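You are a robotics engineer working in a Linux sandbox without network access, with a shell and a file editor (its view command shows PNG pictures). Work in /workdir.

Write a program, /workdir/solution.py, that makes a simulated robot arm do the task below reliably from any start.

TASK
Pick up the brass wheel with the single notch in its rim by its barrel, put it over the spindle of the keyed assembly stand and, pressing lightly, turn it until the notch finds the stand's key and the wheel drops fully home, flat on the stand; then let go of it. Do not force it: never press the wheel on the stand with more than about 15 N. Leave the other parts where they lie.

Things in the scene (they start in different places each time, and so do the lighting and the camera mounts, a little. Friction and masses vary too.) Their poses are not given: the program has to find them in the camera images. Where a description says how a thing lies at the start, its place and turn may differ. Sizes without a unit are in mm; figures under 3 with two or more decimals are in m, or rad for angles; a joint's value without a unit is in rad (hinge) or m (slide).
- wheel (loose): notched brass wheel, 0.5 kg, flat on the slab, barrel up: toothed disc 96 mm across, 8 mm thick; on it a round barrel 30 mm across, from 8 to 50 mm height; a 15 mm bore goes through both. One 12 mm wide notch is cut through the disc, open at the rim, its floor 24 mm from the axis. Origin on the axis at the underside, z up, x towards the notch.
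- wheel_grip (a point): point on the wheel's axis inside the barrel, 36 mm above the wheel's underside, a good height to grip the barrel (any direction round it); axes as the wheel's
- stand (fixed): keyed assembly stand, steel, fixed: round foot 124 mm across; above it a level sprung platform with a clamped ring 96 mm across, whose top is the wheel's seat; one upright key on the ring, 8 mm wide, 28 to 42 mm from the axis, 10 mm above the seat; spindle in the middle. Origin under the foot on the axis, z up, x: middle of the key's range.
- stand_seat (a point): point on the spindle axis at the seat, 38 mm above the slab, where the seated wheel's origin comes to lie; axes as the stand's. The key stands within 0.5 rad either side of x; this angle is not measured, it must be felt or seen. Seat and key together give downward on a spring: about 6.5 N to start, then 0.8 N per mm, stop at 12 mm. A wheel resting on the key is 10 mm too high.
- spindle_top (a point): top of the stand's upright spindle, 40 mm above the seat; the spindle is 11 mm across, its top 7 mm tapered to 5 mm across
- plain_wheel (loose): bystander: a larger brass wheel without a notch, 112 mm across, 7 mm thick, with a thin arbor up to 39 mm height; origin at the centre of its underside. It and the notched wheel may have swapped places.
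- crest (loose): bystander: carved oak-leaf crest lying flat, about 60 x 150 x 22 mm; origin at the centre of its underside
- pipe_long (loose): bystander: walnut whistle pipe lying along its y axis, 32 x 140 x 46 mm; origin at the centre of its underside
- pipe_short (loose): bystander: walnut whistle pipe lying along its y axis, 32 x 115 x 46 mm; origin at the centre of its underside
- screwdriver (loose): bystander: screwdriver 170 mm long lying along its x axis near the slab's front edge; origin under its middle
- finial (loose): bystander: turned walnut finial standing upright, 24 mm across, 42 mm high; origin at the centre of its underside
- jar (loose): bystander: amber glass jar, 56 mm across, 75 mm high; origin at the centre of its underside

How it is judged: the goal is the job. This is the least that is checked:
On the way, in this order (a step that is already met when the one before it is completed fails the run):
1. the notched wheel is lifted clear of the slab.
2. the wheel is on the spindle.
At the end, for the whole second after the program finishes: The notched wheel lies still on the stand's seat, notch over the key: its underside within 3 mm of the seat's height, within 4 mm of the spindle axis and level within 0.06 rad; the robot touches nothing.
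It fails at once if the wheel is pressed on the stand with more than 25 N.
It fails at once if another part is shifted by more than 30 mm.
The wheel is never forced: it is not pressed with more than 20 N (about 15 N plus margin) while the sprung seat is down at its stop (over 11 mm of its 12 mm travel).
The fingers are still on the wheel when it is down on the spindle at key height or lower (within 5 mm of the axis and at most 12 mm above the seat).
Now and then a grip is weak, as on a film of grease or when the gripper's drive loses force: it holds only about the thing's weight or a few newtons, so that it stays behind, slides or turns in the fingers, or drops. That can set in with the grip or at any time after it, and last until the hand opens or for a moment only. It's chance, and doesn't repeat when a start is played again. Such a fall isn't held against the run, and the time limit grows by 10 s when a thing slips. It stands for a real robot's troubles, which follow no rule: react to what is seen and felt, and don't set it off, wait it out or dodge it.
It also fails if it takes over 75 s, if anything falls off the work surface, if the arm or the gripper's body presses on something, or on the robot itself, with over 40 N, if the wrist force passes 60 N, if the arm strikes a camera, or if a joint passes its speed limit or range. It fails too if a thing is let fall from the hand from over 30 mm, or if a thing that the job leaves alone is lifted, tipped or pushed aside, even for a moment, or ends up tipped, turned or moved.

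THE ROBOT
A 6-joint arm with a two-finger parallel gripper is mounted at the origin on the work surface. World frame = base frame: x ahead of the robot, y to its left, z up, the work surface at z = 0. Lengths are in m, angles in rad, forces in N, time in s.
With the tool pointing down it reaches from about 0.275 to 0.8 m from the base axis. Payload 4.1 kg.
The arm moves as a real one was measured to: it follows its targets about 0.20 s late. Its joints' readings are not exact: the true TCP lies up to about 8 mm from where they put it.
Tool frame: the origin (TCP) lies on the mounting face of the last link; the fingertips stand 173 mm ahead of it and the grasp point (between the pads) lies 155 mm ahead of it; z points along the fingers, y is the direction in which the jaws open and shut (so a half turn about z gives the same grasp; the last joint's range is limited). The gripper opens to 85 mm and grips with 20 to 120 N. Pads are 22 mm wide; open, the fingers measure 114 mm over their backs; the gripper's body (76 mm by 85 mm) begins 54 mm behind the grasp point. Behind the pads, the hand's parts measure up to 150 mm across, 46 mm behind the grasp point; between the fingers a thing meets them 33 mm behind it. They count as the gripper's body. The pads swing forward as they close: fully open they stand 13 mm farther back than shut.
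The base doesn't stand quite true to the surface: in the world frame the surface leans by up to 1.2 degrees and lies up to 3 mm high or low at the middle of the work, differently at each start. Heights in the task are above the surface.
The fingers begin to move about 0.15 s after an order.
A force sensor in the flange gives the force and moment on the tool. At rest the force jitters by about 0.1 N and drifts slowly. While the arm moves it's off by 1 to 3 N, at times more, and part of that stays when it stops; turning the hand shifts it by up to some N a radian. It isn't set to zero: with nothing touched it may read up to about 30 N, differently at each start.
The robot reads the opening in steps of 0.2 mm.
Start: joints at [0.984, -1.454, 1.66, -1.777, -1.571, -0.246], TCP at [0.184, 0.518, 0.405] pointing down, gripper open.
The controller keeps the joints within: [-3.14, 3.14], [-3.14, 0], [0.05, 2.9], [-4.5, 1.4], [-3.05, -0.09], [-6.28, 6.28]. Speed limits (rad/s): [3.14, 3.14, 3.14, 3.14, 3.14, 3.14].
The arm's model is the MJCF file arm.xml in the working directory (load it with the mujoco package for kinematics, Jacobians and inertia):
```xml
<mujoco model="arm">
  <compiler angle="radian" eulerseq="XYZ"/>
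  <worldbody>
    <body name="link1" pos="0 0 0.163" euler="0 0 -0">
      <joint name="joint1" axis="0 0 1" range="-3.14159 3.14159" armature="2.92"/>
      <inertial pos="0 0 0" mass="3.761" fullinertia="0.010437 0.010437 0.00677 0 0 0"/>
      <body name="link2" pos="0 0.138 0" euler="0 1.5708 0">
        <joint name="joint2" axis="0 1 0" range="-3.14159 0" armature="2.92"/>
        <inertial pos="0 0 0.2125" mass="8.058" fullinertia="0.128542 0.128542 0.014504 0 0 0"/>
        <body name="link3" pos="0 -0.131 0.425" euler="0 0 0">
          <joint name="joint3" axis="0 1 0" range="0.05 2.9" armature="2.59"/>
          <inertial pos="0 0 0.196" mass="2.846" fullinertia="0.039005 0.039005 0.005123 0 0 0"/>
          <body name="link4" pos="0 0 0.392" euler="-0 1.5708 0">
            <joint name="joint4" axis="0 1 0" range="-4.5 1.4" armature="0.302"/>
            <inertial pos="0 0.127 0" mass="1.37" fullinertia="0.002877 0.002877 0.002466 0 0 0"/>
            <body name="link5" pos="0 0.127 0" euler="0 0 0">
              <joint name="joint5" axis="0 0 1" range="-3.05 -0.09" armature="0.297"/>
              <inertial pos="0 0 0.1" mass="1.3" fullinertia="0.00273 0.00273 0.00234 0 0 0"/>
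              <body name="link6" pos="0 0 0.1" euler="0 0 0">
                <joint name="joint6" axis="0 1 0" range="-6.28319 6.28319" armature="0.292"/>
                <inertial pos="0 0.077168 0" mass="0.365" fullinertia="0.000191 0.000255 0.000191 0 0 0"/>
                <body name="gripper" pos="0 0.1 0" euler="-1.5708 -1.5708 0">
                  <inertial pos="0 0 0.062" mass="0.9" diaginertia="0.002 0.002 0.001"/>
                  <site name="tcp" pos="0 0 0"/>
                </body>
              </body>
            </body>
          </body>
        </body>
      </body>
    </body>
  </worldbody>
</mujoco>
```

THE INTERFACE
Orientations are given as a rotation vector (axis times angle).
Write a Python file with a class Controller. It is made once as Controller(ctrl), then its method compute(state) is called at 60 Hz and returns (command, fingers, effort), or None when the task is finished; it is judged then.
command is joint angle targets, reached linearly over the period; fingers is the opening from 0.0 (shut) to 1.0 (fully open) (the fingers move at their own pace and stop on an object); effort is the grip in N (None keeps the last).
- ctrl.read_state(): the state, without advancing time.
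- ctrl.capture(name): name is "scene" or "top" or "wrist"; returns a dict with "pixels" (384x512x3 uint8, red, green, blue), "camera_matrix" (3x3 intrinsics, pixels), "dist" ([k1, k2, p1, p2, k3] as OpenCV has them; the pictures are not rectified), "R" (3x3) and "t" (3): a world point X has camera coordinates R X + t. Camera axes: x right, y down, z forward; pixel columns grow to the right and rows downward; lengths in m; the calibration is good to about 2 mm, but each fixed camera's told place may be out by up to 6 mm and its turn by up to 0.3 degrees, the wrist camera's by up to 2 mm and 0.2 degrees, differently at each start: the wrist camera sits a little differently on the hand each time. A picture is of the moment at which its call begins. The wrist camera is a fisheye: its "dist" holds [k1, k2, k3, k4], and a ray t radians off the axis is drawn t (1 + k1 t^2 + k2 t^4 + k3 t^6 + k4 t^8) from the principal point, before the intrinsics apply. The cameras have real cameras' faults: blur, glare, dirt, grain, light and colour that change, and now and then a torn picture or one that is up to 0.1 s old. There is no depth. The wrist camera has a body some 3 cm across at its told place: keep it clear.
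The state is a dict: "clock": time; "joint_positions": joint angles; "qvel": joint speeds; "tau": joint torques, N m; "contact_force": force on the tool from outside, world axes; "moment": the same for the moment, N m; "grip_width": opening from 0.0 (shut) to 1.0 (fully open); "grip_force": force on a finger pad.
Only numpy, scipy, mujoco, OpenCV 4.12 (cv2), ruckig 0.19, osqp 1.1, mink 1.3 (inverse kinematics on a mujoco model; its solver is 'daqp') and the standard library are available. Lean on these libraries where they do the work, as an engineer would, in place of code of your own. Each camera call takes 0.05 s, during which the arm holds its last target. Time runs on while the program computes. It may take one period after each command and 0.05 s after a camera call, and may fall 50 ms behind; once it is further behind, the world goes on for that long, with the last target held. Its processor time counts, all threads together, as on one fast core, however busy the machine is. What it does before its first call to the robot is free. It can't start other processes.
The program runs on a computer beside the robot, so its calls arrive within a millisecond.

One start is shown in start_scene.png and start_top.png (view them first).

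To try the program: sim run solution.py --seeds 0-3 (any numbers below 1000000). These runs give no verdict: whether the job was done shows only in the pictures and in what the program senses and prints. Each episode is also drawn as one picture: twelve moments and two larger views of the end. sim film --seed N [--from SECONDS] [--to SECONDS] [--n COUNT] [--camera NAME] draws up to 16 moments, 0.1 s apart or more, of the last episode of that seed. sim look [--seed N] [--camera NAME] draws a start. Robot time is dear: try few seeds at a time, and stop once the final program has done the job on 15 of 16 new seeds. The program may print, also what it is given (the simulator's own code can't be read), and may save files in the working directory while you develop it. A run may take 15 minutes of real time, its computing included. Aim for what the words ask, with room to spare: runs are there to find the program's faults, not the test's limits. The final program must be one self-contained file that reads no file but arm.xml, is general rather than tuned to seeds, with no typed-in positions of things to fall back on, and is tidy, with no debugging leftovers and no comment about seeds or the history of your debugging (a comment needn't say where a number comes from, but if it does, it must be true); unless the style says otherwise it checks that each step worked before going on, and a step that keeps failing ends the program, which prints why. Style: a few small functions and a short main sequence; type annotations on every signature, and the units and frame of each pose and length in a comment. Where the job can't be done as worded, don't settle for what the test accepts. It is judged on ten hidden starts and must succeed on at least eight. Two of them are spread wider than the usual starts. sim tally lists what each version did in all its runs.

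```bash
cd /workdir; ls -la; sim --help; nproc; python -V
```

View /workdir/start_scene.png

View /workdir/start_top.png

```text
total 508
drwxr-xr-x  3 agent agent   4096 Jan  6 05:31 .
drwxr-xr-x 23 root  root    4096 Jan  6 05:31 ..
-rw-r--r--  1 agent agent   1903 Jan  1  1970 arm.xml
drwxr-xr-x  2 agent agent   4096 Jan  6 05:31 pics
-rw-r--r--  1 agent agent 275409 Jan  1  1970 start_scene.png
-rw-r--r--  1 agent agent 221400 Jan  1  1970 start_top.png
usage: sim [-h] {run,look,film,tally} ...

positional arguments:
  {run,look,film,tally}

options:
  -h, --help            show this help message and exit
4
Python 3.13.15
```

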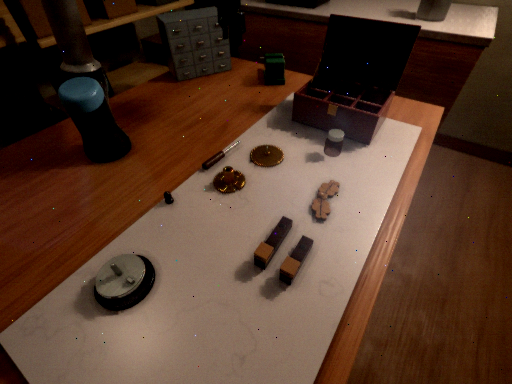

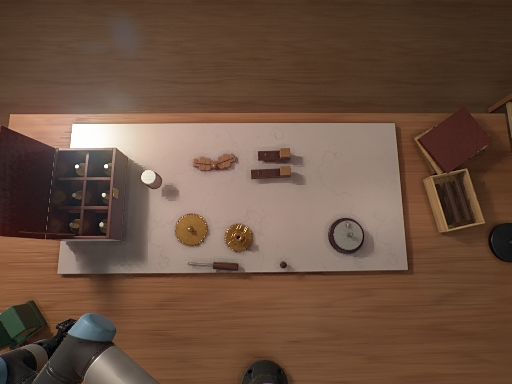

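```bash
cd /workdir; for c in run look film tally; do sim $c --help; done; ls pics; sim look --seed 1 --camera wrist; sim tally; python -c "import matplotlib; print('mpl')"; pip list 2>/dev/null
```

```text
usage: sim run [-h] [--seeds SEEDS] [--film] program

positional arguments:
  program

options:
  -h, --help     show this help message and exit
  --seeds SEEDS
  --film
usage: sim look [-h] [--seed SEED] [--camera CAMERA]

options:
  -h, --help       show this help message and exit
  --seed SEED
  --camera CAMERA
usage: sim film [-h] [--seed SEED] [--from START] [--to STOP] [--n N]
                [--camera CAMERA]

options:
  -h, --help       show this help message and exit
  --seed SEED
  --from START
  --to STOP
  --n N
  --camera CAMERA
usage: sim tally [-h] [program]

positional arguments:
  program

options:
  -h, --help  show this help message and exit
picture: /workdir/pics/look_1.png
no runs yet
Traceback (most recent call last):
  File "<string>", line 1, in <module>
    import matplotlib; print('mpl')
    ^^^^^^^^^^^^^^^^^
ModuleNotFoundError: No module named 'matplotlib'
```

View /workdir/pics/look_1.png

```bash
cd /workdir; for s in 2 3 4 5 6 7; do sim look --seed $s --camera top; done; python -c "
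import cv2,numpy as np
im=[cv2.imread(f'pics/look_{s}.png') for s in range(2,8)]
print(im[0].shape)
cv2.imwrite('pics/m.png',np.vstack([np.hstack(im[:3]),np.hstack(im[3:])]))"
```

View /workdir/pics/m.png

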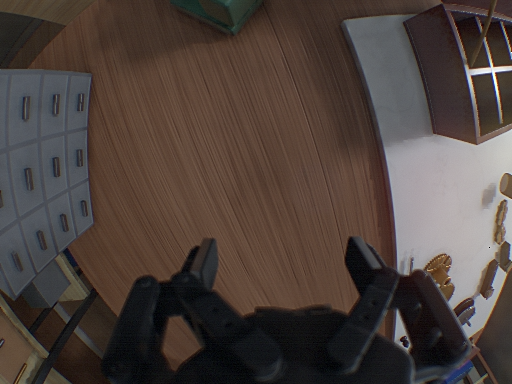

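```text
picture: /workdir/pics/look_2.png
picture: /workdir/pics/look_3.png
picture: /workdir/pics/look_4.png
picture: /workdir/pics/look_5.png
picture: /workdir/pics/look_6.png
picture: /workdir/pics/look_7.png
(384, 512, 3)
```

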